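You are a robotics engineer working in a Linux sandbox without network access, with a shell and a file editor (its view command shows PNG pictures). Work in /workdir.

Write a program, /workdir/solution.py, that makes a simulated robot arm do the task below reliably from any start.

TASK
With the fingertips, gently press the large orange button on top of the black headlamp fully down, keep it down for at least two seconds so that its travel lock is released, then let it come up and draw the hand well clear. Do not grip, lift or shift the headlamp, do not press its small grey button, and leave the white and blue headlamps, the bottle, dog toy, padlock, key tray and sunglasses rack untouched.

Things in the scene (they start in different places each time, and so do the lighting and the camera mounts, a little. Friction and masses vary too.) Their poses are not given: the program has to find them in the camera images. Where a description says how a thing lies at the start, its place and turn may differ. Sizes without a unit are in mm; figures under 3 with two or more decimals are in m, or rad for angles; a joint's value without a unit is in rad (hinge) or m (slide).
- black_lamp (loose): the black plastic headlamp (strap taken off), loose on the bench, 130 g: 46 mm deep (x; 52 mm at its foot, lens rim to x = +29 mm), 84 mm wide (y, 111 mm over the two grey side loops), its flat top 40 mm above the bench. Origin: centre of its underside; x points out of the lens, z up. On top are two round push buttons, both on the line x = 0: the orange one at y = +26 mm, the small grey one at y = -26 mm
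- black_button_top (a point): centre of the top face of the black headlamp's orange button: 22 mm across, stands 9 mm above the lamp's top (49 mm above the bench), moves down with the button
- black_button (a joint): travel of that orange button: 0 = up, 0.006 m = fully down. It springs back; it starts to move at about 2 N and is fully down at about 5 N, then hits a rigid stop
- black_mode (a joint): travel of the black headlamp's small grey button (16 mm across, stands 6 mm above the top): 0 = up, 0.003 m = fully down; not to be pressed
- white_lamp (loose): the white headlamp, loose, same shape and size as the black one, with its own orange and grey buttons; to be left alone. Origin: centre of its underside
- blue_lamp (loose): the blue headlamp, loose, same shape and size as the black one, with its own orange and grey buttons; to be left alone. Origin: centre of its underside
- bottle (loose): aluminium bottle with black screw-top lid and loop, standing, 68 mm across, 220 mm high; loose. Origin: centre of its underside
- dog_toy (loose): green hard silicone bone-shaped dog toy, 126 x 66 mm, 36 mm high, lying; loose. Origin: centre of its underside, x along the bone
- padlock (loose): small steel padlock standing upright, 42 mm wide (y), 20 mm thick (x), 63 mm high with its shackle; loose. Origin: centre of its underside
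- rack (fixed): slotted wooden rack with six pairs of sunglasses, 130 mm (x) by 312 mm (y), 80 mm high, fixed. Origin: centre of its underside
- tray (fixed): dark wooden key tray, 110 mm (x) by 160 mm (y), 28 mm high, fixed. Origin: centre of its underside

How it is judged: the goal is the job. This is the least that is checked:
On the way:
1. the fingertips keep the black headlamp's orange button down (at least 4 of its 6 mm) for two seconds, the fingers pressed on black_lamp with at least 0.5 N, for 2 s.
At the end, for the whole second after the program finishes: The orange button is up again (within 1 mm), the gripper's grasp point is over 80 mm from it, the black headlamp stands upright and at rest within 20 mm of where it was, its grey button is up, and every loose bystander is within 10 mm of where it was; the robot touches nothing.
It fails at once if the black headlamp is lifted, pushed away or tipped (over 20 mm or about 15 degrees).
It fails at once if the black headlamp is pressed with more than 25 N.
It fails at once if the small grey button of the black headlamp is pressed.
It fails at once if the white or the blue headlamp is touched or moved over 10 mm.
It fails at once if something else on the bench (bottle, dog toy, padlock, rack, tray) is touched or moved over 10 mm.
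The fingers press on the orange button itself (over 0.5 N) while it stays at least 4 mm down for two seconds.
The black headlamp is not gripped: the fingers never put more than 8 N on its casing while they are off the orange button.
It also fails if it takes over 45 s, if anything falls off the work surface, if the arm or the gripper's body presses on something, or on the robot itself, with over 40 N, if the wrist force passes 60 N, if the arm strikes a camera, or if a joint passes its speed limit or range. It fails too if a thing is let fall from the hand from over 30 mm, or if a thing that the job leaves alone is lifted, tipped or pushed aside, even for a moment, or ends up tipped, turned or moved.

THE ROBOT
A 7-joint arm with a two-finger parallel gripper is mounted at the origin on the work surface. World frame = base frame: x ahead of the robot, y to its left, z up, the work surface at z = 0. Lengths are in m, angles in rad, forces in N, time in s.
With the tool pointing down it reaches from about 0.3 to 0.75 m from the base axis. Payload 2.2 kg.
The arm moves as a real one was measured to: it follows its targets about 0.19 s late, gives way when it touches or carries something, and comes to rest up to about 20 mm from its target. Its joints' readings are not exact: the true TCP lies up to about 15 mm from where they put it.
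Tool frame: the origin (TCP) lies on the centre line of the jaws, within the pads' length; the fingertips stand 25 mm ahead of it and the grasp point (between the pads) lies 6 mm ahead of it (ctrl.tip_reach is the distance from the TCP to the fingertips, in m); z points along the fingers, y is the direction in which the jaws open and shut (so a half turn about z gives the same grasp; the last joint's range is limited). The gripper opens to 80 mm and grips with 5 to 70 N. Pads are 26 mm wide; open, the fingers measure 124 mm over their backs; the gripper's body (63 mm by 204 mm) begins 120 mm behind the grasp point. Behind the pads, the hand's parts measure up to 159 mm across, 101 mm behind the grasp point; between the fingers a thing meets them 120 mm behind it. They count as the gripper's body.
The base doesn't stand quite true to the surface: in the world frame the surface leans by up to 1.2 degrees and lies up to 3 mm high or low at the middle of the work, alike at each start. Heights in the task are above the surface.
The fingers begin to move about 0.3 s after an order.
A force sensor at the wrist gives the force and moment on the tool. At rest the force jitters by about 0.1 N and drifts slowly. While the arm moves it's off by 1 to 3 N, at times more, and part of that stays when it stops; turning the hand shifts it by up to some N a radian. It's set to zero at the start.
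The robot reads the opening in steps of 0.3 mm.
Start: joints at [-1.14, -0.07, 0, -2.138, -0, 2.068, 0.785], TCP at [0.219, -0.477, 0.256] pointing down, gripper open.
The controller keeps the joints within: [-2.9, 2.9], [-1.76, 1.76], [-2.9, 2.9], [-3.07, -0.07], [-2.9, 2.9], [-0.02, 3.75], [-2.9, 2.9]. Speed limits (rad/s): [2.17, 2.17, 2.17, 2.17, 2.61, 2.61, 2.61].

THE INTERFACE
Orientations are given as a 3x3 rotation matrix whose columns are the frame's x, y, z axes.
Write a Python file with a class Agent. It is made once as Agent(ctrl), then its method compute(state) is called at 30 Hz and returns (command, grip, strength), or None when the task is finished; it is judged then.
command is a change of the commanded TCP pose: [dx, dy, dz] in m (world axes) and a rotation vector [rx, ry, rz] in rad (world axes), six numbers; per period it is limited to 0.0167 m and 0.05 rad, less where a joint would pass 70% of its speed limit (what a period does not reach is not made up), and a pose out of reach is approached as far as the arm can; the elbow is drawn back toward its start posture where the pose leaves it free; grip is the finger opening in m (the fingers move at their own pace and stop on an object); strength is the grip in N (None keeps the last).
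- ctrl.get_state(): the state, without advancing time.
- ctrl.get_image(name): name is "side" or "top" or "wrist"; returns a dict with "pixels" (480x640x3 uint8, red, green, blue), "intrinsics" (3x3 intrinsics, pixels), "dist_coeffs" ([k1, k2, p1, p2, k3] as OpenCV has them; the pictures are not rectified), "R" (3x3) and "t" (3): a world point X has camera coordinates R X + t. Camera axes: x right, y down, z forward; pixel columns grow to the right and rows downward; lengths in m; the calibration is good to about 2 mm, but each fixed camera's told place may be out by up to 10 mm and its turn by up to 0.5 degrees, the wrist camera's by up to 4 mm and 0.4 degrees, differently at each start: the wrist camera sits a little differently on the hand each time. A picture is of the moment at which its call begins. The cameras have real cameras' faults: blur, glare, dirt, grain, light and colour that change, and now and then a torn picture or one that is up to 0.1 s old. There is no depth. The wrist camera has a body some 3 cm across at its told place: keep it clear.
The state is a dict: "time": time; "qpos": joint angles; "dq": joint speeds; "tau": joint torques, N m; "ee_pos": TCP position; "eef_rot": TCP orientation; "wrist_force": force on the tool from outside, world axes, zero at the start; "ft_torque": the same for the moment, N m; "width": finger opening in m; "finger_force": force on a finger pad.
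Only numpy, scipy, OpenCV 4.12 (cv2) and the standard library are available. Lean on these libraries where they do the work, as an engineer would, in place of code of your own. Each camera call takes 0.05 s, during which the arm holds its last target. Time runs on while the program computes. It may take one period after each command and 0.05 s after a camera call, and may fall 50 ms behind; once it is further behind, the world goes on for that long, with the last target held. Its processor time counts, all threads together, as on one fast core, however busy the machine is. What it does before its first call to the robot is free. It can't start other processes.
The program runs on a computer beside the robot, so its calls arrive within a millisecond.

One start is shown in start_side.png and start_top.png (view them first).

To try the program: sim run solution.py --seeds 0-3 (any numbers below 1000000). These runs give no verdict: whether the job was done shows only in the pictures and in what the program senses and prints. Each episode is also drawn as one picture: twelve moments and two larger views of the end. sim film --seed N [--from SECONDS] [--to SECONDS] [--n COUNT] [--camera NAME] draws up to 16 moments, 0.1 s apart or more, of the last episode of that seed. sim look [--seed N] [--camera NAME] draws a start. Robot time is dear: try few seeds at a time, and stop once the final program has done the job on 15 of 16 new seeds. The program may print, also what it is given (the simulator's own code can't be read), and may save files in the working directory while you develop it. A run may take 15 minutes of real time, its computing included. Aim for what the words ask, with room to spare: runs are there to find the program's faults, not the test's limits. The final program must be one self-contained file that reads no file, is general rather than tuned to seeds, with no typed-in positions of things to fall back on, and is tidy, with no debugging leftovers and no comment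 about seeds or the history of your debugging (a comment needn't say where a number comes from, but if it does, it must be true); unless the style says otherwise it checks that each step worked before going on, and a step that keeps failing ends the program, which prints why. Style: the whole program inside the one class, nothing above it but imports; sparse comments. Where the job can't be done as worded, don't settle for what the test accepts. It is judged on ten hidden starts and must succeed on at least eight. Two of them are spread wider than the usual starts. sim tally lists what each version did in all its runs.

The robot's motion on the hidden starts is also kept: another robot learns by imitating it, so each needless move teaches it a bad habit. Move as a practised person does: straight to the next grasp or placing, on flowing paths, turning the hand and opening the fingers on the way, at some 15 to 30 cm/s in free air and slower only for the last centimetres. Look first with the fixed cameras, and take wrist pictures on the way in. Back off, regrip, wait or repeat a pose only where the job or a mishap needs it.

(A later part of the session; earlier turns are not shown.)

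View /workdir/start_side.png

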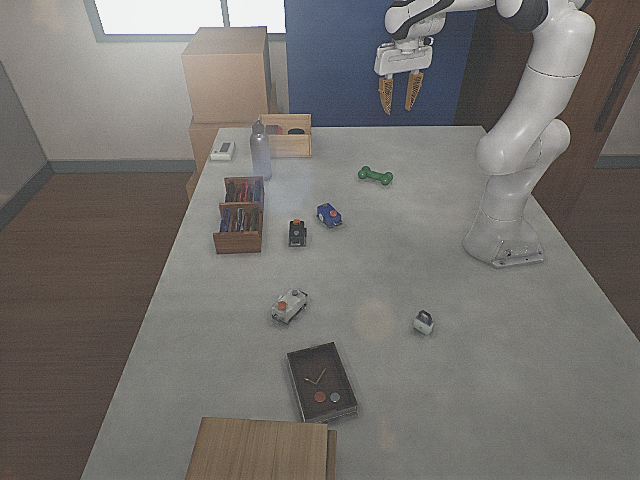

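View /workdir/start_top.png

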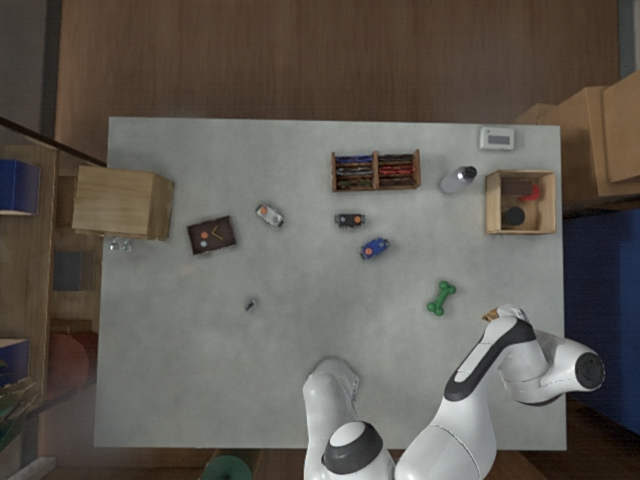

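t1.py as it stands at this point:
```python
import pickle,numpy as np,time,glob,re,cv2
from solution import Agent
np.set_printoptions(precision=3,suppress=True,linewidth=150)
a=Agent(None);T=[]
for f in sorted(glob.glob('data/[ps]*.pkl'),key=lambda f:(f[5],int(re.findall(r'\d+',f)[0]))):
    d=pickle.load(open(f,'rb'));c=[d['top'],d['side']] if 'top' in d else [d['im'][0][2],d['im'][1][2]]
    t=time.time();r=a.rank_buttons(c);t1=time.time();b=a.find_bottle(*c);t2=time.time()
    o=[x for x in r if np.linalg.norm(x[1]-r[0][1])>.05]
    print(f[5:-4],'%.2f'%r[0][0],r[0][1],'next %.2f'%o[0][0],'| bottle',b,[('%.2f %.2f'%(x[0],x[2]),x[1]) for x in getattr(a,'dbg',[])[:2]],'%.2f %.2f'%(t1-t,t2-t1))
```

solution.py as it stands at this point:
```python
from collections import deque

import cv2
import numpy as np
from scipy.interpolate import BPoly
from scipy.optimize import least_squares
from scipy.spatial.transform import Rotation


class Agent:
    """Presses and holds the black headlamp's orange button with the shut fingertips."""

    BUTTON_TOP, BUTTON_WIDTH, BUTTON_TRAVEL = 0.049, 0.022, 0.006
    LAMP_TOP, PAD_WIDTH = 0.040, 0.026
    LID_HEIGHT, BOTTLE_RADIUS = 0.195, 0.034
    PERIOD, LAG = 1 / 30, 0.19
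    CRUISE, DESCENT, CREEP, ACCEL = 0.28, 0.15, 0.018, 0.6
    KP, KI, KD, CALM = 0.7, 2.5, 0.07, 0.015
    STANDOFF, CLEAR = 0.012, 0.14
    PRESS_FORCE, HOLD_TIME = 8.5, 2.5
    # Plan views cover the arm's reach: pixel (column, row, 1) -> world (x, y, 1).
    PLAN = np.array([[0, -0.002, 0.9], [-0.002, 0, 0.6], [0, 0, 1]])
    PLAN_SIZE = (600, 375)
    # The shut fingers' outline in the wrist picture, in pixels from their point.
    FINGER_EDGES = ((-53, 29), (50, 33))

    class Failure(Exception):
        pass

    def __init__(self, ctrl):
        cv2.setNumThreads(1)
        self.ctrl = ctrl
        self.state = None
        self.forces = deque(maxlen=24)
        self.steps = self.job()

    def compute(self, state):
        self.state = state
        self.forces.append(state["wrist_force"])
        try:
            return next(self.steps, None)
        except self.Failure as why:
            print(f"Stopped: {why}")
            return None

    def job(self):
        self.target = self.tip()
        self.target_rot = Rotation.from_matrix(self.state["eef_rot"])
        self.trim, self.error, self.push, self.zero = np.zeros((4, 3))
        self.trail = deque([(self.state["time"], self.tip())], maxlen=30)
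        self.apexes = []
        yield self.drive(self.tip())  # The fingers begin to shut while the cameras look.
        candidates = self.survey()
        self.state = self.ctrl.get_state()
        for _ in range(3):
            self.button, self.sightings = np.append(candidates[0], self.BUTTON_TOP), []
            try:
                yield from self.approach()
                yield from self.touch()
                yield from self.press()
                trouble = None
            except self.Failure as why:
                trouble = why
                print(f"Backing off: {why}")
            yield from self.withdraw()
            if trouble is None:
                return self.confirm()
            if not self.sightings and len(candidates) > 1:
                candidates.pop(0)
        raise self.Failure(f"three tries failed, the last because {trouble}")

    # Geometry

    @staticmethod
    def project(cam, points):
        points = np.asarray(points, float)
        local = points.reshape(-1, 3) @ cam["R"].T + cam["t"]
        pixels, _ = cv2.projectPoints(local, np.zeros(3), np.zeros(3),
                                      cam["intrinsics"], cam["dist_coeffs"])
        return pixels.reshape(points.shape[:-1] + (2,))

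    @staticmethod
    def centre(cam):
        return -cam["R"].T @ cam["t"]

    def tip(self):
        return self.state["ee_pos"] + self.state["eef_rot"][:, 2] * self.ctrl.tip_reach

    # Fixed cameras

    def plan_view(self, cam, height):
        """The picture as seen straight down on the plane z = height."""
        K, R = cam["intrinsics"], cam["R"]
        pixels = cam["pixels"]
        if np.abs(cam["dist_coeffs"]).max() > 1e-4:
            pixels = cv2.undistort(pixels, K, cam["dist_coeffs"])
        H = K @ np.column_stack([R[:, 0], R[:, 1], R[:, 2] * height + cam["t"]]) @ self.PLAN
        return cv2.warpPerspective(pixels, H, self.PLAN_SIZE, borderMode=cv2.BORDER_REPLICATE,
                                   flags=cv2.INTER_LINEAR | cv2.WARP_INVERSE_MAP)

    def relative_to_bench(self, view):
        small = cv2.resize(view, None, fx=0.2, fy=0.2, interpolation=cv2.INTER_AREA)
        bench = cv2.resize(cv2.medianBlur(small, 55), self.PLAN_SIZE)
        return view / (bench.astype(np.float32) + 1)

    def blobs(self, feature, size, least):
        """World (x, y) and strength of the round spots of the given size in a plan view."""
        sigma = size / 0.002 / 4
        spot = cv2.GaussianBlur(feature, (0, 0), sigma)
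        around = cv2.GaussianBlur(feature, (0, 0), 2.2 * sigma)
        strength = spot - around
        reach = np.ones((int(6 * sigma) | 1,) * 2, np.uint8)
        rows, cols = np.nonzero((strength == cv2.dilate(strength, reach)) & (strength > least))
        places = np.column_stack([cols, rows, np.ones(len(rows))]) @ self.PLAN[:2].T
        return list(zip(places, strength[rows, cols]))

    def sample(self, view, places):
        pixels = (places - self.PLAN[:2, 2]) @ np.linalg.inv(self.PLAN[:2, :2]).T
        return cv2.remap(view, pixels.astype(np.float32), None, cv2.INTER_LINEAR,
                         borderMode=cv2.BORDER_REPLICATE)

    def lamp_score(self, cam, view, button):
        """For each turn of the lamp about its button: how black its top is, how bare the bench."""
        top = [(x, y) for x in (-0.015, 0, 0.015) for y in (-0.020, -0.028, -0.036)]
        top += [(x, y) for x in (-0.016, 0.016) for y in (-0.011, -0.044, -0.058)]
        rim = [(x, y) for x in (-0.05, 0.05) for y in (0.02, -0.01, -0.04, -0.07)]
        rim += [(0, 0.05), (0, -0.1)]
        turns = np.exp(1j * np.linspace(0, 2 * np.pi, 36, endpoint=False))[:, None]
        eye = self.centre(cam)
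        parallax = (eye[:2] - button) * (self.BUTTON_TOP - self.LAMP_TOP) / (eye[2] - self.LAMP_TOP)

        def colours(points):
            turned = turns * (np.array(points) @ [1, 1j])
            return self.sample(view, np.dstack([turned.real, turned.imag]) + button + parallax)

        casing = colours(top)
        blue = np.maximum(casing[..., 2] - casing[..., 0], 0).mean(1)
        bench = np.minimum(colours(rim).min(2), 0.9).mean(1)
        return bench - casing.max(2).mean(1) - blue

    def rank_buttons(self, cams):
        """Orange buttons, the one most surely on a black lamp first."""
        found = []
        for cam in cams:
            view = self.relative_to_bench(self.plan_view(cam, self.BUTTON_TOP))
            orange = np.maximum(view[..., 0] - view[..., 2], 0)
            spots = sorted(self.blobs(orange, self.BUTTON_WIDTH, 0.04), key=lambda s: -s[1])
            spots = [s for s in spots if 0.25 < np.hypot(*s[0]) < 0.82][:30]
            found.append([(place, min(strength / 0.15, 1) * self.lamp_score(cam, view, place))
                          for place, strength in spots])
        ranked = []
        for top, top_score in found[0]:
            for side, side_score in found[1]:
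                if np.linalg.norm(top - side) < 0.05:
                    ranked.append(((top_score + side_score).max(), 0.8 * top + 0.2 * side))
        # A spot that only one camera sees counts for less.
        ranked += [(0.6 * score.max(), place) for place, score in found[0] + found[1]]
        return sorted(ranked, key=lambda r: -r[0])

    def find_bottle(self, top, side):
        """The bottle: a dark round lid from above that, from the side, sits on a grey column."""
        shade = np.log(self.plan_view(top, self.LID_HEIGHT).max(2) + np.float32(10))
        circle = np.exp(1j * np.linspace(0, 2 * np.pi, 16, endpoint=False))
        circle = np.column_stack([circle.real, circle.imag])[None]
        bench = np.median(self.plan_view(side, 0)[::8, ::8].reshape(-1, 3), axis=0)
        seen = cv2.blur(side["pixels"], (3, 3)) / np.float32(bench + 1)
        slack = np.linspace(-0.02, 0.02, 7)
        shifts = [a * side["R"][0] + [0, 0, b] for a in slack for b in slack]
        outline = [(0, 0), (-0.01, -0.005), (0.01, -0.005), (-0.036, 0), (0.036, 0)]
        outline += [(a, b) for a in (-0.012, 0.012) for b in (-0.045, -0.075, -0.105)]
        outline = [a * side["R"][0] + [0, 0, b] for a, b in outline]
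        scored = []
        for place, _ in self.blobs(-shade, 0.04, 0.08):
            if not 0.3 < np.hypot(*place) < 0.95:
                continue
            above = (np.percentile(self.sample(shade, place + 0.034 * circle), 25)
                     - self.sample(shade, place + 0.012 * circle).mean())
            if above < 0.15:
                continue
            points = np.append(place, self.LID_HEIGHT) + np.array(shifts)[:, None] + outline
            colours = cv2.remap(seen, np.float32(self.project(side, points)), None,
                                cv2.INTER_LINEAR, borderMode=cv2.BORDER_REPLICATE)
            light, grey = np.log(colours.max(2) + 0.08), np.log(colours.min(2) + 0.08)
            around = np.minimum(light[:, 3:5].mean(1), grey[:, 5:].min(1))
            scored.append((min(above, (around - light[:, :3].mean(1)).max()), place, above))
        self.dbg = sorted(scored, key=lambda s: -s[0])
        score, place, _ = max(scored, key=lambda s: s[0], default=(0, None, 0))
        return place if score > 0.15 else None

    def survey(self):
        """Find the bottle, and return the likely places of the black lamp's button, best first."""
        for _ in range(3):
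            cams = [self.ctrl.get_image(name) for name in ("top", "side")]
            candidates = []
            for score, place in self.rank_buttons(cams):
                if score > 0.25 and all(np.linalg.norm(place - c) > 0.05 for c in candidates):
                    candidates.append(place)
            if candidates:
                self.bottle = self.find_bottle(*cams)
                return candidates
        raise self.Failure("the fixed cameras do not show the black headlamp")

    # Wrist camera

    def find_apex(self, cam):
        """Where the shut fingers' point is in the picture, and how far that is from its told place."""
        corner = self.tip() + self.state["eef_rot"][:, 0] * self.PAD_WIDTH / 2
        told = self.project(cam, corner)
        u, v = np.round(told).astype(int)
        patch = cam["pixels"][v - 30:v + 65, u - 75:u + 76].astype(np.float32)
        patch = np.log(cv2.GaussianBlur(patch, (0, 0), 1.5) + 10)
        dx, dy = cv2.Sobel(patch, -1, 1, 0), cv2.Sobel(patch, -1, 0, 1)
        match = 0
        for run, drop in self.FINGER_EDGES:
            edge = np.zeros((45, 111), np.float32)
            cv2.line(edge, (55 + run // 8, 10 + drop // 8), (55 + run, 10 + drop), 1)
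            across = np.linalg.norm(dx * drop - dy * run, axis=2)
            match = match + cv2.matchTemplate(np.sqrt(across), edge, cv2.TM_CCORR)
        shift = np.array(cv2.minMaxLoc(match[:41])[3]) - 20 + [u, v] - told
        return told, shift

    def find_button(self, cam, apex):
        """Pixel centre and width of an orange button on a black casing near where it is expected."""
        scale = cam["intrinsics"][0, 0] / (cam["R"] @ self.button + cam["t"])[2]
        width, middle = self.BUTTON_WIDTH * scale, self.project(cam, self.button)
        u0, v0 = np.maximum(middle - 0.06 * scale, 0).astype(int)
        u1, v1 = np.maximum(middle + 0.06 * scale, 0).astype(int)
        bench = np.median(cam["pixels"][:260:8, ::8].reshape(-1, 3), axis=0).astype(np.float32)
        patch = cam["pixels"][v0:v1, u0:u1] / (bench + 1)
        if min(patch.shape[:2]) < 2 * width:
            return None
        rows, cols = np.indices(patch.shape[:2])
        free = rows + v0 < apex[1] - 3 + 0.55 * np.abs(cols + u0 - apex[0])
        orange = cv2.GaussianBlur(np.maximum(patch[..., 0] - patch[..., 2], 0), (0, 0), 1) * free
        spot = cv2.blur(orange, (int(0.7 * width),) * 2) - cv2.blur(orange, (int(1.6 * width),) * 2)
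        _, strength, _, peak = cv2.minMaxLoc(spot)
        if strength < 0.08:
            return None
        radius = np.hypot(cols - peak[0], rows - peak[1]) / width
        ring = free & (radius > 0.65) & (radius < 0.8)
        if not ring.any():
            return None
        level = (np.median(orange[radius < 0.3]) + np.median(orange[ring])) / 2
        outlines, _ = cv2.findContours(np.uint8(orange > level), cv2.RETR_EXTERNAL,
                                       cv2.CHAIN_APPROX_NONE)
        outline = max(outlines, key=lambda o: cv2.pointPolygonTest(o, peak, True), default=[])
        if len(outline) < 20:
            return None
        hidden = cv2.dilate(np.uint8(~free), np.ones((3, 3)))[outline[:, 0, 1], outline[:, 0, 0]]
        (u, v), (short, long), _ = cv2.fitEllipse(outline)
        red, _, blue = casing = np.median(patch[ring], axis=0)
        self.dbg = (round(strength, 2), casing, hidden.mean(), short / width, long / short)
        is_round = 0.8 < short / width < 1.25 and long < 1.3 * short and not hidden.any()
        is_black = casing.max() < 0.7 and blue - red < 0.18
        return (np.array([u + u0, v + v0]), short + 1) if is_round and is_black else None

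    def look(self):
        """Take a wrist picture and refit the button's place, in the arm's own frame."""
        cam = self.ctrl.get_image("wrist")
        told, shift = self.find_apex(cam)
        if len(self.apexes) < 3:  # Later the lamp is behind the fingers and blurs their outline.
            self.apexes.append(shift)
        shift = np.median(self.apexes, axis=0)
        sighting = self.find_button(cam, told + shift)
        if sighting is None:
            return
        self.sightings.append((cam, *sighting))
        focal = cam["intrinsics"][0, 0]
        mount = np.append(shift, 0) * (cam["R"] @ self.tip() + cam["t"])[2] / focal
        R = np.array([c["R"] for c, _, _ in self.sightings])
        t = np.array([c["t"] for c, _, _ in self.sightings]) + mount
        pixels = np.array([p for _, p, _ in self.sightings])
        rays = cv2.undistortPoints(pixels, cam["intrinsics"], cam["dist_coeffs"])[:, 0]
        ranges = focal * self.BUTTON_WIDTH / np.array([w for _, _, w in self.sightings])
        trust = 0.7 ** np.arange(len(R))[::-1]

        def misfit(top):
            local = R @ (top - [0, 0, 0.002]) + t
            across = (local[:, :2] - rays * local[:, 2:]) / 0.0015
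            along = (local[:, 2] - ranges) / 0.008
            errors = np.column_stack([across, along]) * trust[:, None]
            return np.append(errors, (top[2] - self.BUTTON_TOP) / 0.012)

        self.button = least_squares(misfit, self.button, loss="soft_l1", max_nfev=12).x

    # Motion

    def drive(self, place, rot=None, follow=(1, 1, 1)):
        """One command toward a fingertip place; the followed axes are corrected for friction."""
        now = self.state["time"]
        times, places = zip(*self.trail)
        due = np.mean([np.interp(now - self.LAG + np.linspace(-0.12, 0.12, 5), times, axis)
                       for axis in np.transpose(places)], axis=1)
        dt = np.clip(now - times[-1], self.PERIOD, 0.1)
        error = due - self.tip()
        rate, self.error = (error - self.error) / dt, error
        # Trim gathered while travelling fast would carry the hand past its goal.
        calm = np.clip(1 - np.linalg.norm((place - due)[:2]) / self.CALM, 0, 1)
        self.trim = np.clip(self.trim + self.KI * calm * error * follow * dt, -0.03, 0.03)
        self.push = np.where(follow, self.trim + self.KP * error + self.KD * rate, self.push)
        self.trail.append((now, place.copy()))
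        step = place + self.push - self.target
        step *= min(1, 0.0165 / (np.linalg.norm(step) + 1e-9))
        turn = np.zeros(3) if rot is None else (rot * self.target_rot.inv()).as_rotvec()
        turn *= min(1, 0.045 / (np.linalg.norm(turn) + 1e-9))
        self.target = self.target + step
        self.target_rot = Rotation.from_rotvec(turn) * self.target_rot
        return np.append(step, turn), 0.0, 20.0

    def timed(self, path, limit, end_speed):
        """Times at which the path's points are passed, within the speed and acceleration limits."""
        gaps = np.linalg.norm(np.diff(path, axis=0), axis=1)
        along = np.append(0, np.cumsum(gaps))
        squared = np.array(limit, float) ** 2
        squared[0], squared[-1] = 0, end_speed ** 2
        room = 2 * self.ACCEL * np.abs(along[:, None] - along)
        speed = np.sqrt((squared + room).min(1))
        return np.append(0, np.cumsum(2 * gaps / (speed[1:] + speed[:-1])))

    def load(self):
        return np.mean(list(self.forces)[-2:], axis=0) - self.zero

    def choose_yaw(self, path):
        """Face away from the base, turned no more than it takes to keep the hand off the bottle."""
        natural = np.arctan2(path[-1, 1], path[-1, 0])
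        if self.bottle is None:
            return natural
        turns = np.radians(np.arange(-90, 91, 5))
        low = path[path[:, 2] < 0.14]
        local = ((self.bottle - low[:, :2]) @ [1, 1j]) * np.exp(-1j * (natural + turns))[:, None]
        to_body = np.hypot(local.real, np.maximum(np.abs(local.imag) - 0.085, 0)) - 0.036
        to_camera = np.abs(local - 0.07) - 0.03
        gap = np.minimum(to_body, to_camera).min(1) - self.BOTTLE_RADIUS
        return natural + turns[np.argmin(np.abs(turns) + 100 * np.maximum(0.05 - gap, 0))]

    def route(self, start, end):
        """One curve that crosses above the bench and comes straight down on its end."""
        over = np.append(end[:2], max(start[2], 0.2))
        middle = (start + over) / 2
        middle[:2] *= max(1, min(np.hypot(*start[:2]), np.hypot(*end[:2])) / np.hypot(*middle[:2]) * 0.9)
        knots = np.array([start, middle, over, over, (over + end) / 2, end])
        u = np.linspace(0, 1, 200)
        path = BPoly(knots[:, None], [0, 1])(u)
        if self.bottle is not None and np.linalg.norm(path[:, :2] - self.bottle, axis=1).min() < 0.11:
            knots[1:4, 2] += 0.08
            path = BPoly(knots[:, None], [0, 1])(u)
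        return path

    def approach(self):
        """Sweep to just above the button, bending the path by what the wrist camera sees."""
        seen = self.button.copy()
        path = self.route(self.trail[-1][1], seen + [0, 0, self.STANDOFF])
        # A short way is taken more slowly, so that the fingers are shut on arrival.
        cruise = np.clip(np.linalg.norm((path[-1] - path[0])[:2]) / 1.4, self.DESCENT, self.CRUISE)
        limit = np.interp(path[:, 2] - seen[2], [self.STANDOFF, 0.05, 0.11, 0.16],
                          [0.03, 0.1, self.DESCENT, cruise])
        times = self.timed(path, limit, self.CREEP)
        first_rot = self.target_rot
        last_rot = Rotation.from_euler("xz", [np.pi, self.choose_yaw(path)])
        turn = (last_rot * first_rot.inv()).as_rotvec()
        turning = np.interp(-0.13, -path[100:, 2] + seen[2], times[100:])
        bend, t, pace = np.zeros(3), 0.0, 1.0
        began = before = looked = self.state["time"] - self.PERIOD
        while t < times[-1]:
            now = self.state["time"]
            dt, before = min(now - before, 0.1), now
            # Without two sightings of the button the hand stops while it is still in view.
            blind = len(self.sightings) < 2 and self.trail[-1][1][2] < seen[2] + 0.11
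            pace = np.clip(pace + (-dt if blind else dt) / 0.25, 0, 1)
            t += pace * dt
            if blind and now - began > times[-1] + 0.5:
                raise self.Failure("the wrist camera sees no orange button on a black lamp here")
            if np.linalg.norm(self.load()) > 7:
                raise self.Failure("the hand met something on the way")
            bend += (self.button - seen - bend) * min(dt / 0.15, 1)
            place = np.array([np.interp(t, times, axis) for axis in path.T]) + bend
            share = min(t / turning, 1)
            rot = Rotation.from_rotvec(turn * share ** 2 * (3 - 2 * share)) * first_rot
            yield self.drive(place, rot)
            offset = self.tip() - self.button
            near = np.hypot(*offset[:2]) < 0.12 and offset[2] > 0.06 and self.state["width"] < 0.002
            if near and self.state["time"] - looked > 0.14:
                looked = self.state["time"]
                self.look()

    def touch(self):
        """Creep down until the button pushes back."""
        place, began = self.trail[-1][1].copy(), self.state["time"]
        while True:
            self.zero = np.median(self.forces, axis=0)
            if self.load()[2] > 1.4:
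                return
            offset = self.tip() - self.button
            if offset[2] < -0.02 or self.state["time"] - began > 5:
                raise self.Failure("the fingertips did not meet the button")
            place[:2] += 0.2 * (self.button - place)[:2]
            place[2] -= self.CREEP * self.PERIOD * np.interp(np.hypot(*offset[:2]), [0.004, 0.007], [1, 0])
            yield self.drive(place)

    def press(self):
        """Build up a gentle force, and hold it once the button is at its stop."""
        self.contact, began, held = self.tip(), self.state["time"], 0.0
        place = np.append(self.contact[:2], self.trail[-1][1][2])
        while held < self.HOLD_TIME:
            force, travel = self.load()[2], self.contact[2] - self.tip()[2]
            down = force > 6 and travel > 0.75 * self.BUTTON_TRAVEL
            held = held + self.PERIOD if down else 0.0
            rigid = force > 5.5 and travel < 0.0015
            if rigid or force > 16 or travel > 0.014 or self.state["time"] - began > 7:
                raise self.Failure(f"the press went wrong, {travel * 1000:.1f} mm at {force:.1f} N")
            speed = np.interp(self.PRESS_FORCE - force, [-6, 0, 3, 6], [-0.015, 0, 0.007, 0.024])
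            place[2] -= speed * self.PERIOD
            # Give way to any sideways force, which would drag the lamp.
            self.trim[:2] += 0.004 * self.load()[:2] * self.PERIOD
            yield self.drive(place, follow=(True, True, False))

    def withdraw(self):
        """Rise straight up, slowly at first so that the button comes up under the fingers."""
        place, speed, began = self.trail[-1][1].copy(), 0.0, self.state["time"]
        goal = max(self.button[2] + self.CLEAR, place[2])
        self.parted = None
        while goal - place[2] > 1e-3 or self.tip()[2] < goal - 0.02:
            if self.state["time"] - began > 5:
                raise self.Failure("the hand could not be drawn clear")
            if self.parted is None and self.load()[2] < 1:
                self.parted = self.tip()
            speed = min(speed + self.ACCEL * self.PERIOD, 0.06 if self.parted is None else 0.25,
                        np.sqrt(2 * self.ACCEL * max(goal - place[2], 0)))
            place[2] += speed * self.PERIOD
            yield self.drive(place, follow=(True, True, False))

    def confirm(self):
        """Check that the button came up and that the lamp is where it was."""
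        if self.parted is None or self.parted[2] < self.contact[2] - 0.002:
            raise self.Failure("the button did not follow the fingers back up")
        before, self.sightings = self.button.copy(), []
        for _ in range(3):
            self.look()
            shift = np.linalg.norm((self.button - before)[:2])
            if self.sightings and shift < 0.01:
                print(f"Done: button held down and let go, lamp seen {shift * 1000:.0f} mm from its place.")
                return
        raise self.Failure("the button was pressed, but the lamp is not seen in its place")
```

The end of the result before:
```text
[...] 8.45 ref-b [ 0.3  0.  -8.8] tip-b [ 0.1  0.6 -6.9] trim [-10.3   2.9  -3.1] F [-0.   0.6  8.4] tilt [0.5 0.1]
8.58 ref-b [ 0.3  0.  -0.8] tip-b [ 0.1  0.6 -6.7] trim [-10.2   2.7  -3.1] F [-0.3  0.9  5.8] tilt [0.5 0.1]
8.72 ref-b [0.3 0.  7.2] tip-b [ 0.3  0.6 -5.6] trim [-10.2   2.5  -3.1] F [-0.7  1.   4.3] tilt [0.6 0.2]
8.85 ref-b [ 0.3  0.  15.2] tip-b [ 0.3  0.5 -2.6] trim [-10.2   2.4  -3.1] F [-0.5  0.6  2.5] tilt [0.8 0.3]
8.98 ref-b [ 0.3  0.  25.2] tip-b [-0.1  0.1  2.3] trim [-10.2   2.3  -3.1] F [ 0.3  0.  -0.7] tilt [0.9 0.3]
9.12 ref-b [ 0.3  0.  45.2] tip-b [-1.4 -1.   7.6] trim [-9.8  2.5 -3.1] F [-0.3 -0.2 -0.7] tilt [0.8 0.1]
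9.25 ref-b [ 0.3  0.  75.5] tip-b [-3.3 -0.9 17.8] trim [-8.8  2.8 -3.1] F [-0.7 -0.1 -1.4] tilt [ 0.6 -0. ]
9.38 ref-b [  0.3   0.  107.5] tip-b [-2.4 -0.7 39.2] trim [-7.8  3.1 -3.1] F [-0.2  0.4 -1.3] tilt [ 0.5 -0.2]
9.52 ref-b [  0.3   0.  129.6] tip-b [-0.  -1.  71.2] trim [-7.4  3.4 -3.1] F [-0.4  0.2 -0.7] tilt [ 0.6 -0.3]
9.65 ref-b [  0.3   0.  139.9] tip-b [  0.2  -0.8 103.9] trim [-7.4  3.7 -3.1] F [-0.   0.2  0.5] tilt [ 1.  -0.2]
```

```bash
cd /workdir; cat > solution.py <<'E'
from collections import deque

import cv2
import numpy as np
from scipy.interpolate import BPoly
from scipy.optimize import least_squares
from scipy.spatial.transform import Rotation


class Agent:
    """Presses and holds the black headlamp's orange button with the shut fingertips."""

    BUTTON_TOP, BUTTON_WIDTH, BUTTON_TRAVEL, LAMP_TOP = 0.049, 0.022, 0.006, 0.040
    LID_HEIGHT, BOTTLE_RADIUS = 0.195, 0.034
    PAD_WIDTH = 0.026
    PERIOD, LAG = 1 / 30, 0.19
    KP, KI, KD = 0.7, 2.5, 0.07
    CRUISE, DESCENT, CREEP, ACCEL = 0.28, 0.15, 0.018, 0.6
    STANDOFF, CLEAR = 0.012, 0.14
    PRESS_FORCE, HOLD_TIME = 8.5, 2.5
    # Plan views cover the arm's reach: pixel (column, row, 1) -> world (x, y, 1).
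    CELL = 0.002
    PLAN = np.array([[0, -CELL, 0.9], [-CELL, 0, 0.6], [0, 0, 1]])
    PLAN_SIZE = (600, 375)
    # The shut fingers' outline in the wrist picture, in pixels from their apex.
    FINGER_EDGES = ((-53, 29), (50, 33))

    class Failure(Exception):
        pass

    def __init__(self, ctrl):
        cv2.setNumThreads(1)
        self.ctrl = ctrl
        self.state = self.target = self.target_rot = None
        self.button = self.bottle = self.contact = self.parted = None
        self.trim, self.error, self.push, self.zero = np.zeros((4, 3))
        self.trail, self.forces = deque(maxlen=30), deque(maxlen=24)
        self.apexes, self.sightings = [], []
        self.steps = self.job()

    def compute(self, state):
        self.state = state
        self.forces.append(state["wrist_force"])
        try:
            return next(self.steps, None)
        except self.Failure as why:
            print(f"Stopped: {why}")
            return None

    def job(self):
        self.target, self.target_rot = self.tip(), Rotation.from_matrix(self.state["eef_rot"])
        self.trail.append((self.state["time"], self.tip()))
        yield self.drive(self.tip())  # The fingers begin to shut while the cameras look.
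        candidates = self.survey()
        self.state = self.ctrl.get_state()
        for _ in range(3):
            self.button, self.sightings = np.append(candidates[0], self.BUTTON_TOP), []
            trouble = None
            try:
                yield from self.approach()
                yield from self.touch()
                yield from self.press()
            except self.Failure as why:
                trouble = why
                print(f"Backing off: {why}")
            yield from self.withdraw()
            if trouble is None:
                return self.confirm()
            if not self.sighted():
                candidates.append(candidates.pop(0))
        raise self.Failure(f"three tries failed, the last because {trouble}")

    # Geometry and senses

    @staticmethod
    def project(cam, points):
        local = points.reshape(-1, 3) @ cam["R"].T + cam["t"]
        pixels, _ = cv2.projectPoints(local, np.zeros(3), np.zeros(3),
                                      cam["intrinsics"], cam["dist_coeffs"])
        return pixels.reshape(points.shape[:-1] + (2,))

    @staticmethod
    def pick(image, pixels):
        return cv2.remap(image, np.float32(pixels), None, cv2.INTER_LINEAR,
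                         borderMode=cv2.BORDER_REPLICATE)

    def tip(self):
        return self.state["ee_pos"] + self.state["eef_rot"][:, 2] * self.ctrl.tip_reach

    def tare(self):
        self.zero = np.median(self.forces, axis=0)

    def load(self):
        return np.mean(list(self.forces)[-2:], axis=0) - self.zero

    # Fixed cameras

    def plan_view(self, cam, height):
        """The picture as seen straight down on the plane z = height."""
        K, R, pixels = cam["intrinsics"], cam["R"], cam["pixels"]
        if np.abs(cam["dist_coeffs"]).max() > 1e-4:
            pixels = cv2.undistort(pixels, K, cam["dist_coeffs"])
        H = K @ np.column_stack([R[:, 0], R[:, 1], R[:, 2] * height + cam["t"]]) @ self.PLAN
        return cv2.warpPerspective(pixels, H, self.PLAN_SIZE, borderMode=cv2.BORDER_REPLICATE,
                                   flags=cv2.INTER_LINEAR | cv2.WARP_INVERSE_MAP)

    def relative_to_bench(self, view):
        small = cv2.resize(view, None, fx=0.2, fy=0.2, interpolation=cv2.INTER_AREA)
        bench = cv2.resize(cv2.medianBlur(small, 55), self.PLAN_SIZE)
        return view / (bench.astype(np.float32) + 1)

    def sample(self, view, places):
        return self.pick(view, (places - self.PLAN[:2, 2]) @ np.linalg.inv(self.PLAN[:2, :2]).T)

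    def blobs(self, feature, size, least):
        """World (x, y) and strength of the round spots of a given size in a plan view."""
        sigma = size / self.CELL / 4
        strength = (cv2.GaussianBlur(feature, (0, 0), sigma)
                    - cv2.GaussianBlur(feature, (0, 0), 2.2 * sigma))
        reach = np.ones((int(6 * sigma) | 1,) * 2, np.uint8)
        rows, cols = np.nonzero((strength == cv2.dilate(strength, reach)) & (strength > least))
        places = np.column_stack([cols, rows, np.ones(len(rows))]) @ self.PLAN[:2].T
        return list(zip(places, strength[rows, cols]))

    def lamp_score(self, cam, view, button):
        """For each turn of a lamp about the button: how black its top is against the bench."""
        top = [(x, y) for x in (-0.015, 0, 0.015) for y in (-0.020, -0.028, -0.036)]
        top += [(x, y) for x in (-0.016, 0.016) for y in (-0.011, -0.044, -0.058)]
        around = [(x, y) for x in (-0.05, 0.05) for y in (0.02, -0.01, -0.04, -0.07)]
        around += [(0, 0.05), (0, -0.1)]
        turns = np.exp(1j * np.linspace(0, 2 * np.pi, 36, endpoint=False))[:, None]
        eye = -cam["R"].T @ cam["t"]
        parallax = (eye[:2] - button) * (self.BUTTON_TOP - self.LAMP_TOP) / (eye[2] - self.LAMP_TOP)

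        def colours(points):
            turned = turns * (np.array(points) @ [1, 1j])
            return self.sample(view, np.dstack([turned.real, turned.imag]) + button + parallax)

        casing = colours(top)
        blue = np.maximum(casing[..., 2] - casing[..., 0], 0).mean(1)
        bench = np.minimum(colours(around).min(2), 0.9).mean(1)
        return bench - casing.max(2).mean(1) - blue

    def rank_buttons(self, cams):
        """Score and place of the orange spots, the one most surely on a black lamp first."""
        found = []
        for cam in cams:
            view = self.relative_to_bench(self.plan_view(cam, self.BUTTON_TOP))
            orange = np.maximum(view[..., 0] - view[..., 2], 0)
            spots = sorted(self.blobs(orange, self.BUTTON_WIDTH, 0.03), key=lambda s: -s[1])
            spots = [s for s in spots if 0.25 < np.hypot(*s[0]) < 0.82][:40]
            found.append([(place, min(strength / 0.15, 1) * self.lamp_score(cam, view, place))
                          for place, strength in spots])
        ranked = [((top_score + side_score).max(), 0.8 * top + 0.2 * side)
                  for top, top_score in found[0] for side, side_score in found[1]
                  if np.linalg.norm(top - side) < 0.05]
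        # A spot that only one camera sees counts for less.
        ranked += [(0.9 * score.max(), place) for place, score in found[0] + found[1]]
        return sorted(ranked, key=lambda r: -r[0])

    def find_bottle(self, top, side):
        """The bottle: a dark round lid from above that, from the side, sits on a grey column."""
        shade = np.log(self.plan_view(top, self.LID_HEIGHT).max(2) + np.float32(10))
        angles = np.linspace(0, 2 * np.pi, 16, endpoint=False)
        circle = np.dstack([np.cos(angles), np.sin(angles)])
        bench = np.median(self.plan_view(side, 0)[::8, ::8].reshape(-1, 3), axis=0)
        picture = cv2.blur(side["pixels"], (3, 3)) / np.float32(bench + 1)
        lid, beside = [(0, 0), (-0.01, -0.005), (0.01, -0.005)], [(-0.036, 0), (0.036, 0)]
        column = [(a, b) for a in (-0.012, 0.012) for b in (-0.045, -0.075, -0.105)]
        slack = np.linspace(-0.02, 0.02, 7)
        shifts = np.array([(a, b) for a in slack for b in slack])
        pattern = (shifts[:, None] + (lid + beside + column)) @ [side["R"][0], [0, 0, 1]]
        best, bottle = 0.35, None
        for place, _ in self.blobs(-shade, 0.04, 0.08):
            from_above = (np.percentile(self.sample(shade, place + 0.034 * circle), 25)
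                          - self.sample(shade, place + 0.012 * circle).mean())
            if from_above < best:
                continue
            colours = self.pick(picture, self.project(side, pattern + [*place, self.LID_HEIGHT]))
            light, grey = np.log(colours.max(2) + 0.08), np.log(colours.min(2) + 0.08)
            around = np.minimum(light[:, 3:5].mean(1), grey[:, 5:].min(1))
            score = min(from_above, (around - light[:, :3].mean(1)).max())
            if score > best:
                best, bottle = score, place
        return bottle

    def survey(self):
        """Find the bottle, and return the likely places of the black lamp's button, best first."""
        for _ in range(3):
            cams = [self.ctrl.get_image(name) for name in ("top", "side")]
            ranked, candidates = self.rank_buttons(cams), []
            for score, place in ranked:
                is_new = all(np.linalg.norm(place - other) > 0.06 for other in candidates)
                if is_new and score > max(0.25, 0.65 * ranked[0][0]):
                    candidates.append(place)
            if candidates:
                self.bottle = self.find_bottle(*cams)
                if self.bottle is None:
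                    print("The bottle was not found: the path makes no allowance for it.")
                return candidates
        raise self.Failure("the fixed cameras do not show the black headlamp")

    # Wrist camera

    def find_apex(self, cam, told):
        """How far, in pixels, the shut fingers' apex is from where the calibration puts it."""
        u, v = np.round(told).astype(int)
        patch = cam["pixels"][v - 30:v + 55, u - 75:u + 76].astype(np.float32)
        patch = np.log(cv2.GaussianBlur(patch, (0, 0), 1.5) + 10)
        dx, dy = cv2.Sobel(patch, -1, 1, 0), cv2.Sobel(patch, -1, 0, 1)
        match = 0
        for run, drop in self.FINGER_EDGES:
            edge = np.zeros((45, 111), np.float32)
            cv2.line(edge, (55 + run // 8, 10 + drop // 8), (55 + run, 10 + drop), 1)
            across = np.linalg.norm(dx * drop - dy * run, axis=2)
            match = match + cv2.matchTemplate(np.sqrt(across), edge, cv2.TM_CCORR)
        return np.add(cv2.minMaxLoc(match)[3], [u - 20, v - 20]) - told

    def find_button(self, cam, apex):
        """Pixel centre and width of an orange button on a black casing near its expected place."""
        scale = cam["intrinsics"][0, 0] / (cam["R"] @ self.button + cam["t"])[2]
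        width, middle = self.BUTTON_WIDTH * scale, self.project(cam, self.button)
        u0, v0 = np.maximum(middle - 0.06 * scale, 0).astype(int)
        u1, v1 = np.maximum(middle + 0.06 * scale, 0).astype(int)
        bench = np.percentile(cam["pixels"][:260:8, ::8].reshape(-1, 3), 60, axis=0)
        patch = cam["pixels"][v0:v1, u0:u1] / np.float32(bench + 1)
        if min(patch.shape[:2]) < 2 * width:
            return None
        rows, cols = np.indices(patch.shape[:2])
        free = rows + v0 < apex[1] - 3 + 0.55 * np.abs(cols + u0 - apex[0])
        orange = cv2.GaussianBlur(np.maximum(patch[..., 0] - patch[..., 2], 0), (0, 0), 1) * free
        spot = cv2.blur(orange, (int(0.7 * width),) * 2) - cv2.blur(orange, (int(1.6 * width),) * 2)
        _, strength, _, peak = cv2.minMaxLoc(spot)
        radius = np.hypot(cols - peak[0], rows - peak[1]) / width
        ring = free & (radius > 0.65) & (radius < 0.8)
        if strength < 0.08 or not ring.any():
            return None
        level = (np.median(orange[radius < 0.3]) + np.median(orange[ring])) / 2
        outlines, _ = cv2.findContours(np.uint8(orange > level), cv2.RETR_EXTERNAL,
                                       cv2.CHAIN_APPROX_NONE)
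        outline = max(outlines, key=lambda o: cv2.pointPolygonTest(o, peak, True), default=[])
        if len(outline) < 20:
            return None
        hidden = cv2.dilate(np.uint8(~free), np.ones((3, 3)))[outline[:, 0, 1], outline[:, 0, 0]]
        (u, v), (short, long), _ = cv2.fitEllipse(outline)
        red, _, blue = casing = np.median(patch[ring], axis=0)
        is_round = 0.8 < short / width < 1.25 and long < 1.3 * short and not hidden.any()
        is_black = casing.max() < 0.7 and blue - red < 0.18
        return (np.array([u + u0, v + v0]), short + 1) if is_round and is_black else None

    def look(self):
        """Take a wrist picture and refit the button's place, in the arm's own frame."""
        cam = self.ctrl.get_image("wrist")
        told = self.project(cam, self.tip() + self.state["eef_rot"][:, 0] * self.PAD_WIDTH / 2)
        if len(self.apexes) < 3:  # Later the lamp is behind the fingers and spoils their outline.
            self.apexes.append(self.find_apex(cam, told))
        shift = np.median(self.apexes, axis=0)
        sighting = self.find_button(cam, told + shift)
        if sighting is None:
            return
        self.sightings.append((cam["R"], cam["t"], *sighting))
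        R, t, pixels, widths = map(np.array, zip(*self.sightings))
        focal = cam["intrinsics"][0, 0]
        mount = np.append(shift, 0) * (cam["R"] @ self.tip() + cam["t"])[2] / focal
        rays = cv2.undistortPoints(pixels, cam["intrinsics"], cam["dist_coeffs"])[:, 0]
        trust = 0.7 ** np.arange(len(R))[::-1, None]

        def misfit(top):
            # The outline takes in the button's flank, so its centre lies a little below the top.
            local = R @ (top - [0, 0, 0.002]) + t + mount
            across = (local[:, :2] - rays * local[:, 2:]) / 0.0015
            along = (local[:, 2] - focal * self.BUTTON_WIDTH / widths) / 0.008
            return np.append(trust * np.column_stack([across, along]),
                             (top[2] - self.BUTTON_TOP) / 0.02)

        self.button = least_squares(misfit, self.button, loss="soft_l1", max_nfev=12).x

    def sighted(self):
        """Seen twice, and too high to be a coin in the tray."""
        return len(self.sightings) >= 2 and self.button[2] > self.BUTTON_TOP / 2

    # Motion

    def drive(self, place, rot=None, level_only=False):
        """One command toward a fingertip place, corrected for the arm's friction and sag."""
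        now = self.state["time"]
        times, places = zip(*self.trail)
        due = np.mean([np.interp(now - self.LAG + np.linspace(-0.12, 0.12, 5), times, axis)
                       for axis in np.transpose(places)], axis=1)
        self.trail.append((now, place.copy()))
        dt = np.clip(now - times[-1], self.PERIOD, 0.1)
        error = due - self.tip()
        rate, self.error = (error - self.error) / dt, error
        # Trim gathered while travelling fast would carry the hand past its goal.
        calm = max(1 - np.linalg.norm((place - due)[:2]) / 0.015, 0)
        axes = slice(2 if level_only else 3)
        self.trim[axes] = np.clip(self.trim + self.KI * calm * error * dt, -0.03, 0.03)[axes]
        self.push[axes] = (self.trim + self.KP * error + self.KD * rate)[axes]
        step = place + self.push - self.target
        step *= min(1, 0.0165 / (np.linalg.norm(step) + 1e-9))
        turn = np.zeros(3) if rot is None else (rot * self.target_rot.inv()).as_rotvec()
        turn *= min(1, 0.045 / (np.linalg.norm(turn) + 1e-9))
        self.target = self.target + step
        self.target_rot = Rotation.from_rotvec(turn) * self.target_rot
        return np.append(step, turn), 0.0, 20.0

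    def route(self, start, end):
        """One curve that swings round the base, above the bench, and ends straight downward."""
        over = np.append(end[:2], max(start[2], 0.2))
        middle = (start + over) / 2
        radius = 0.9 * min(np.hypot(*start[:2]), np.hypot(*end[:2]))
        middle[:2] *= max(1, radius / np.hypot(*middle[:2]))
        knots = np.array([start, middle, over, over, (over + end) / 2, end])[:, None]
        share = np.linspace(0, 1, 200)
        path = BPoly(knots, [0, 1])(share)
        if self.bottle is not None and np.hypot(*(path[:, :2] - self.bottle).T).min() < 0.11:
            knots[1:4, 0, 2] += 0.08
            path = BPoly(knots, [0, 1])(share)
        return path

    def schedule(self, path):
        """The times at which the path's points are passed, slowing toward the button."""
        gaps = np.linalg.norm(np.diff(path, axis=0), axis=1)
        along = np.append(0, np.cumsum(gaps))
        # A short way is taken more slowly, so that the fingers are shut on arrival.
        cruise = np.clip(np.hypot(*(path[-1] - path[0])[:2]) / 1.4, self.DESCENT, self.CRUISE)
        limit = np.interp(path[:, 2] - path[-1, 2], [0, 0.04, 0.1, 0.15],
                          [0.03, 0.1, self.DESCENT, cruise])
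        limit[0], limit[-1] = 0, self.CREEP
        speed = np.sqrt((limit ** 2 + 2 * self.ACCEL * np.abs(along[:, None] - along)).min(1))
        return np.append(0, np.cumsum(2 * gaps / (speed[1:] + speed[:-1])))

    def choose_yaw(self, path):
        """Face away from the base, turned no more than it takes to keep the hand off the bottle."""
        natural = np.arctan2(path[-1, 1], path[-1, 0])
        if self.bottle is None:
            return natural
        turns = np.radians(np.arange(-90, 91, 5))
        low = path[path[:, 2] < 0.14]
        local = ((self.bottle - low[:, :2]) @ [1, 1j]) * np.exp(-1j * (natural + turns))[:, None]
        to_body = np.hypot(local.real, np.maximum(np.abs(local.imag) - 0.085, 0)) - 0.036
        to_camera = np.abs(local - 0.07) - 0.03
        gap = np.minimum(to_body, to_camera).min(1) - self.BOTTLE_RADIUS
        return natural + turns[np.argmin(np.abs(turns) + 100 * np.maximum(0.05 - gap, 0))]

    # Steps of the job

    def approach(self):
        """Sweep to just above the button, bending the path by what the wrist camera sees."""
        seen = self.button.copy()
        path = self.route(self.trail[-1][1], seen + [0, 0, self.STANDOFF])
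        times = self.schedule(path)
        heading = self.target_rot.apply([1, 0, 0])
        first_yaw, last_yaw = np.arctan2(heading[1], heading[0]), self.choose_yaw(path)
        turn_time = max(times[path[:, 2] > seen[2] + 0.13].max(), abs(last_yaw - first_yaw))
        bend, t, pace = np.zeros(3), 0.0, 1.0
        began = before = looked = self.state["time"] - self.PERIOD
        while t < times[-1]:
            now = self.state["time"]
            dt, before = min(now - before, 0.1), now
            self.tare()
            if self.tip()[2] < self.button[2] + 0.03 and self.load()[2] > 2:
                return
            if np.linalg.norm(self.load()) > 8:
                raise self.Failure("the hand met something on the way")
            # Until the button is sighted, the hand stays high enough to keep it in view.
            blind = not self.sighted() and self.trail[-1][1][2] < seen[2] + 0.11
            if blind and now - began > times[-1] + 0.5:
                raise self.Failure("the wrist camera sees no orange button on a black lamp here")
            pace = np.clip(pace + (-dt if blind else dt) / 0.25, 0, 1)
            t += pace * dt
            bend += (self.button - seen - bend) * min(dt / 0.15, 1)
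            place = np.array([np.interp(t, times, axis) for axis in path.T]) + bend
            share = min(t / turn_time, 1)
            yaw = first_yaw + (last_yaw - first_yaw) * share ** 2 * (3 - 2 * share)
            yield self.drive(place, Rotation.from_euler("xz", [np.pi, yaw]))
            offset = self.tip() - self.button
            in_view = np.hypot(*offset[:2]) < 0.12 and offset[2] > 0.06
            if in_view and self.state["width"] < 0.002 and self.state["time"] - looked > 0.14:
                looked = self.state["time"]
                self.look()

    def touch(self):
        """Creep down, while on centre, until the button pushes back."""
        place, began = self.trail[-1][1].copy(), self.state["time"]
        while self.load()[2] < 1.4:
            offset = self.tip() - self.button
            if offset[2] < -0.02 or self.state["time"] - began > 5:
                raise self.Failure("the fingertips did not meet the button")
            speed = np.interp(np.hypot(*offset[:2]), [0.004, 0.007], [self.CREEP, 0])
            place += np.append(0.2 * (self.button - place)[:2], -speed * self.PERIOD)
            yield self.drive(place)
            self.tare()

    def press(self):
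        """Build up a gentle force, and hold it once the button is at its stop."""
        self.contact, began, held = self.tip(), self.state["time"], 0.0
        place = np.append(self.contact[:2], self.trail[-1][1][2])
        while held < self.HOLD_TIME:
            force = self.load()[2]
            if force < 0.8:  # Not touching after all.
                self.contact = self.tip()
            travel = self.contact[2] - self.tip()[2]
            down = force > 6 and travel > 0.75 * self.BUTTON_TRAVEL
            held = held + self.PERIOD if down else 0.0
            rigid = force > 5.5 and travel < 0.0015
            too_low = self.tip()[2] < self.button[2] - 0.025
            if rigid or too_low or force > 16 or self.state["time"] - began > 7:
                raise self.Failure(f"the press went wrong, {travel * 1000:.1f} mm at {force:.1f} N")
            speed = np.interp(self.PRESS_FORCE - force, [-6, 0, 3, 6], [-0.015, 0, 0.007, 0.024])
            place[2] -= speed * self.PERIOD
            # Give way to any sideways force, which would drag the lamp.
            self.trim[:2] += 0.004 * self.load()[:2] * self.PERIOD
            yield self.drive(place, level_only=True)

    def withdraw(self):
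        """Rise straight up, slowly at first so that the button comes up under the fingers."""
        place, speed, began = self.trail[-1][1].copy(), 0.0, self.state["time"]
        goal = max(self.button[2] + self.CLEAR, place[2])
        self.parted = None
        while goal - place[2] > 0.001 or self.tip()[2] < goal - 0.025:
            if self.state["time"] - began > 5:
                raise self.Failure("the hand could not be drawn clear")
            if self.parted is None and self.load()[2] < 1:
                self.parted = self.tip()
            speed = min(speed + self.ACCEL * self.PERIOD, 0.06 if self.parted is None else 0.25,
                        np.sqrt(2 * self.ACCEL * max(goal - place[2], 0)))
            place[2] += speed * self.PERIOD
            yield self.drive(place, level_only=self.parted is None)

    def confirm(self):
        """Check that the button came up and that the lamp is where it was."""
        if self.parted is None or self.parted[2] < self.contact[2] - 0.002:
            raise self.Failure("the button did not follow the fingers back up")
        before, self.sightings = self.button.copy(), []
        for _ in range(3):
            self.look()
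            shift = 1000 * np.linalg.norm((self.button - before)[:2])
            if self.sightings and shift < 10:
                print(f"Done: button held down and let go; lamp {shift:.0f} mm from its place.")
                return
        raise self.Failure("the button was pressed, but the lamp is not seen in its place")
E
cat > t3.py <<'E'
import pickle,numpy as np,glob,re,cv2
from solution import Agent
np.set_printoptions(precision=1,suppress=True,linewidth=150)
class C: tip_reach=.025
rng=np.random.default_rng(0)
def smudge(c,p,a,r):
    im=c['pixels'].astype(float);y,x=np.indices(im.shape[:2]);m=(a*np.exp(-((x-p[0])**2+(y-p[1])**2)/2/r**2))[...,None]
    col=np.median(im[150:330,200:440].reshape(-1,3),0)*rng.uniform(.4,1.4)*rng.choice([[1,1,1],[1.1,.9,.7]])
    return dict(c,pixels=np.clip(im*(1-m)+col*m,0,255).astype(np.uint8))
tot=bad=0
for f in sorted(glob.glob('data/[ps]*.pkl'),key=lambda f:(f[5],int(re.findall(r'\d+',f)[0]))):
    d=pickle.load(open(f,'rb'));c=[d['top'],d['side']] if 'top' in d else [d['im'][0][2],d['im'][1][2]]
    a=Agent(C());r=a.rank_buttons(c);b=r[0][1];nx=[x[0] for x in r if np.linalg.norm(x[1]-b)>.06][0]
    out=[]
    for i,al in((0,.6),(1,.6),(0,.9),(1,.9)):
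        c2=list(c);c2[i]=smudge(c[i],a.project(c[i],np.append(b,.049)),al,30);r2=a.rank_buttons(c2);ok=np.linalg.norm(r2[0][1]-b)<.04 and r2[0][0]>.25;tot+=1;bad+=not ok;out.append('%.2f%s'%(r2[0][0],'' if ok else '!'))
    w=''
    if 'x' in d and d['x'].get('contact') is not None:
        for al in(0,.5):
            a=Agent(C());a.button=np.append(b,.049);W=[x for x in d['im'] if x[0]=='wrist'][:-1]
            for n,st,im in W:
                a.state=st;im=smudge(im,(290,210),al,60);a.ctrl.get_image=lambda n:im;a.look()
            w+=' %d/%d %s'%(len(a.sightings),len(W),(a.button-d['x']['contact'])*1e3)
    print(f[5:-4],'%.2f next %.2f'%(r[0][0],nx),out,a.find_bottle(*c)*1e3,w)
print(bad,tot)
E
python3 t3.py
```

```text
p0 0.61 next 0.27 ['0.43', '0.49', '0.42', '0.28!'] [ 726. -380.] 
p1 1.03 next 0.43 ['0.60', '0.57', '0.52', '0.47'] [ 670. -392.] 
p2 1.18 next 0.38 ['0.62', '0.79', '0.50', '0.62'] [ 698. -422.] 
p3 0.89 next 0.43 ['0.67', '0.78', '0.52', '0.48'] [ 682. -356.] 
p4 1.02 next 0.37 ['0.58', '0.59', '0.47', '0.52'] [ 694. -390.] 
p5 1.02 next 0.20 ['0.61', '0.76', '0.53', '0.46'] [ 662. -356.] 
p6 0.97 next 0.29 ['0.53', '0.58', '0.48', '0.61'] [ 734. -386.] 
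p7 1.21 next 0.21 ['0.72', '0.84', '0.56', '0.58'] [ 746. -344.] 
s4 1.02 next 0.37 ['0.72', '0.58', '0.47', '0.58'] [ 694. -390.] 
s5 1.02 next 0.20 ['0.68', '0.70', '0.53', '0.51'] [ 662. -356.] 
s8 0.89 next 0.35 ['0.42', '0.75', '0.34!', '0.58'] [ 672. -386.]  7/8 [-0.1  0.1  0.8] 7/8 [ 0.1 -0.3  2.6]
s9 0.95 next 0.25 ['0.47', '0.75', '0.47', '0.41'] [ 704. -384.]  6/7 [-0.  -0.1  1.6] 6/7 [ 0.2 -0.2  3.2]
s10 0.91 next 0.21 ['0.68', '0.74', '0.45', '0.46'] [ 690. -420.]  6/7 [-0.9  1.3  0.2] 5/7 [-1.1  1.1 -0.1]
s11 0.90 next 0.30 ['0.62', '0.63', '0.47', '0.34'] [ 676. -396.]  8/9 [-0.4 -0.2 -2.4] 7/9 [-0.6 -0.3 -1.7]
s12 0.99 next 0.38 ['0.55', '0.58', '0.51', '0.57'] [ 742. -348.]  6/7 [0.1 0.  6.9] 6/7 [ 0.3 -0.   8. ]
s13 0.84 next 0.27 ['0.58', '0.33', '0.48', '0.33'] [ 708. -348.]  6/7 [-0.9  1.   3.6] 6/7 [-0.7  1.   5. ]
2 64
```

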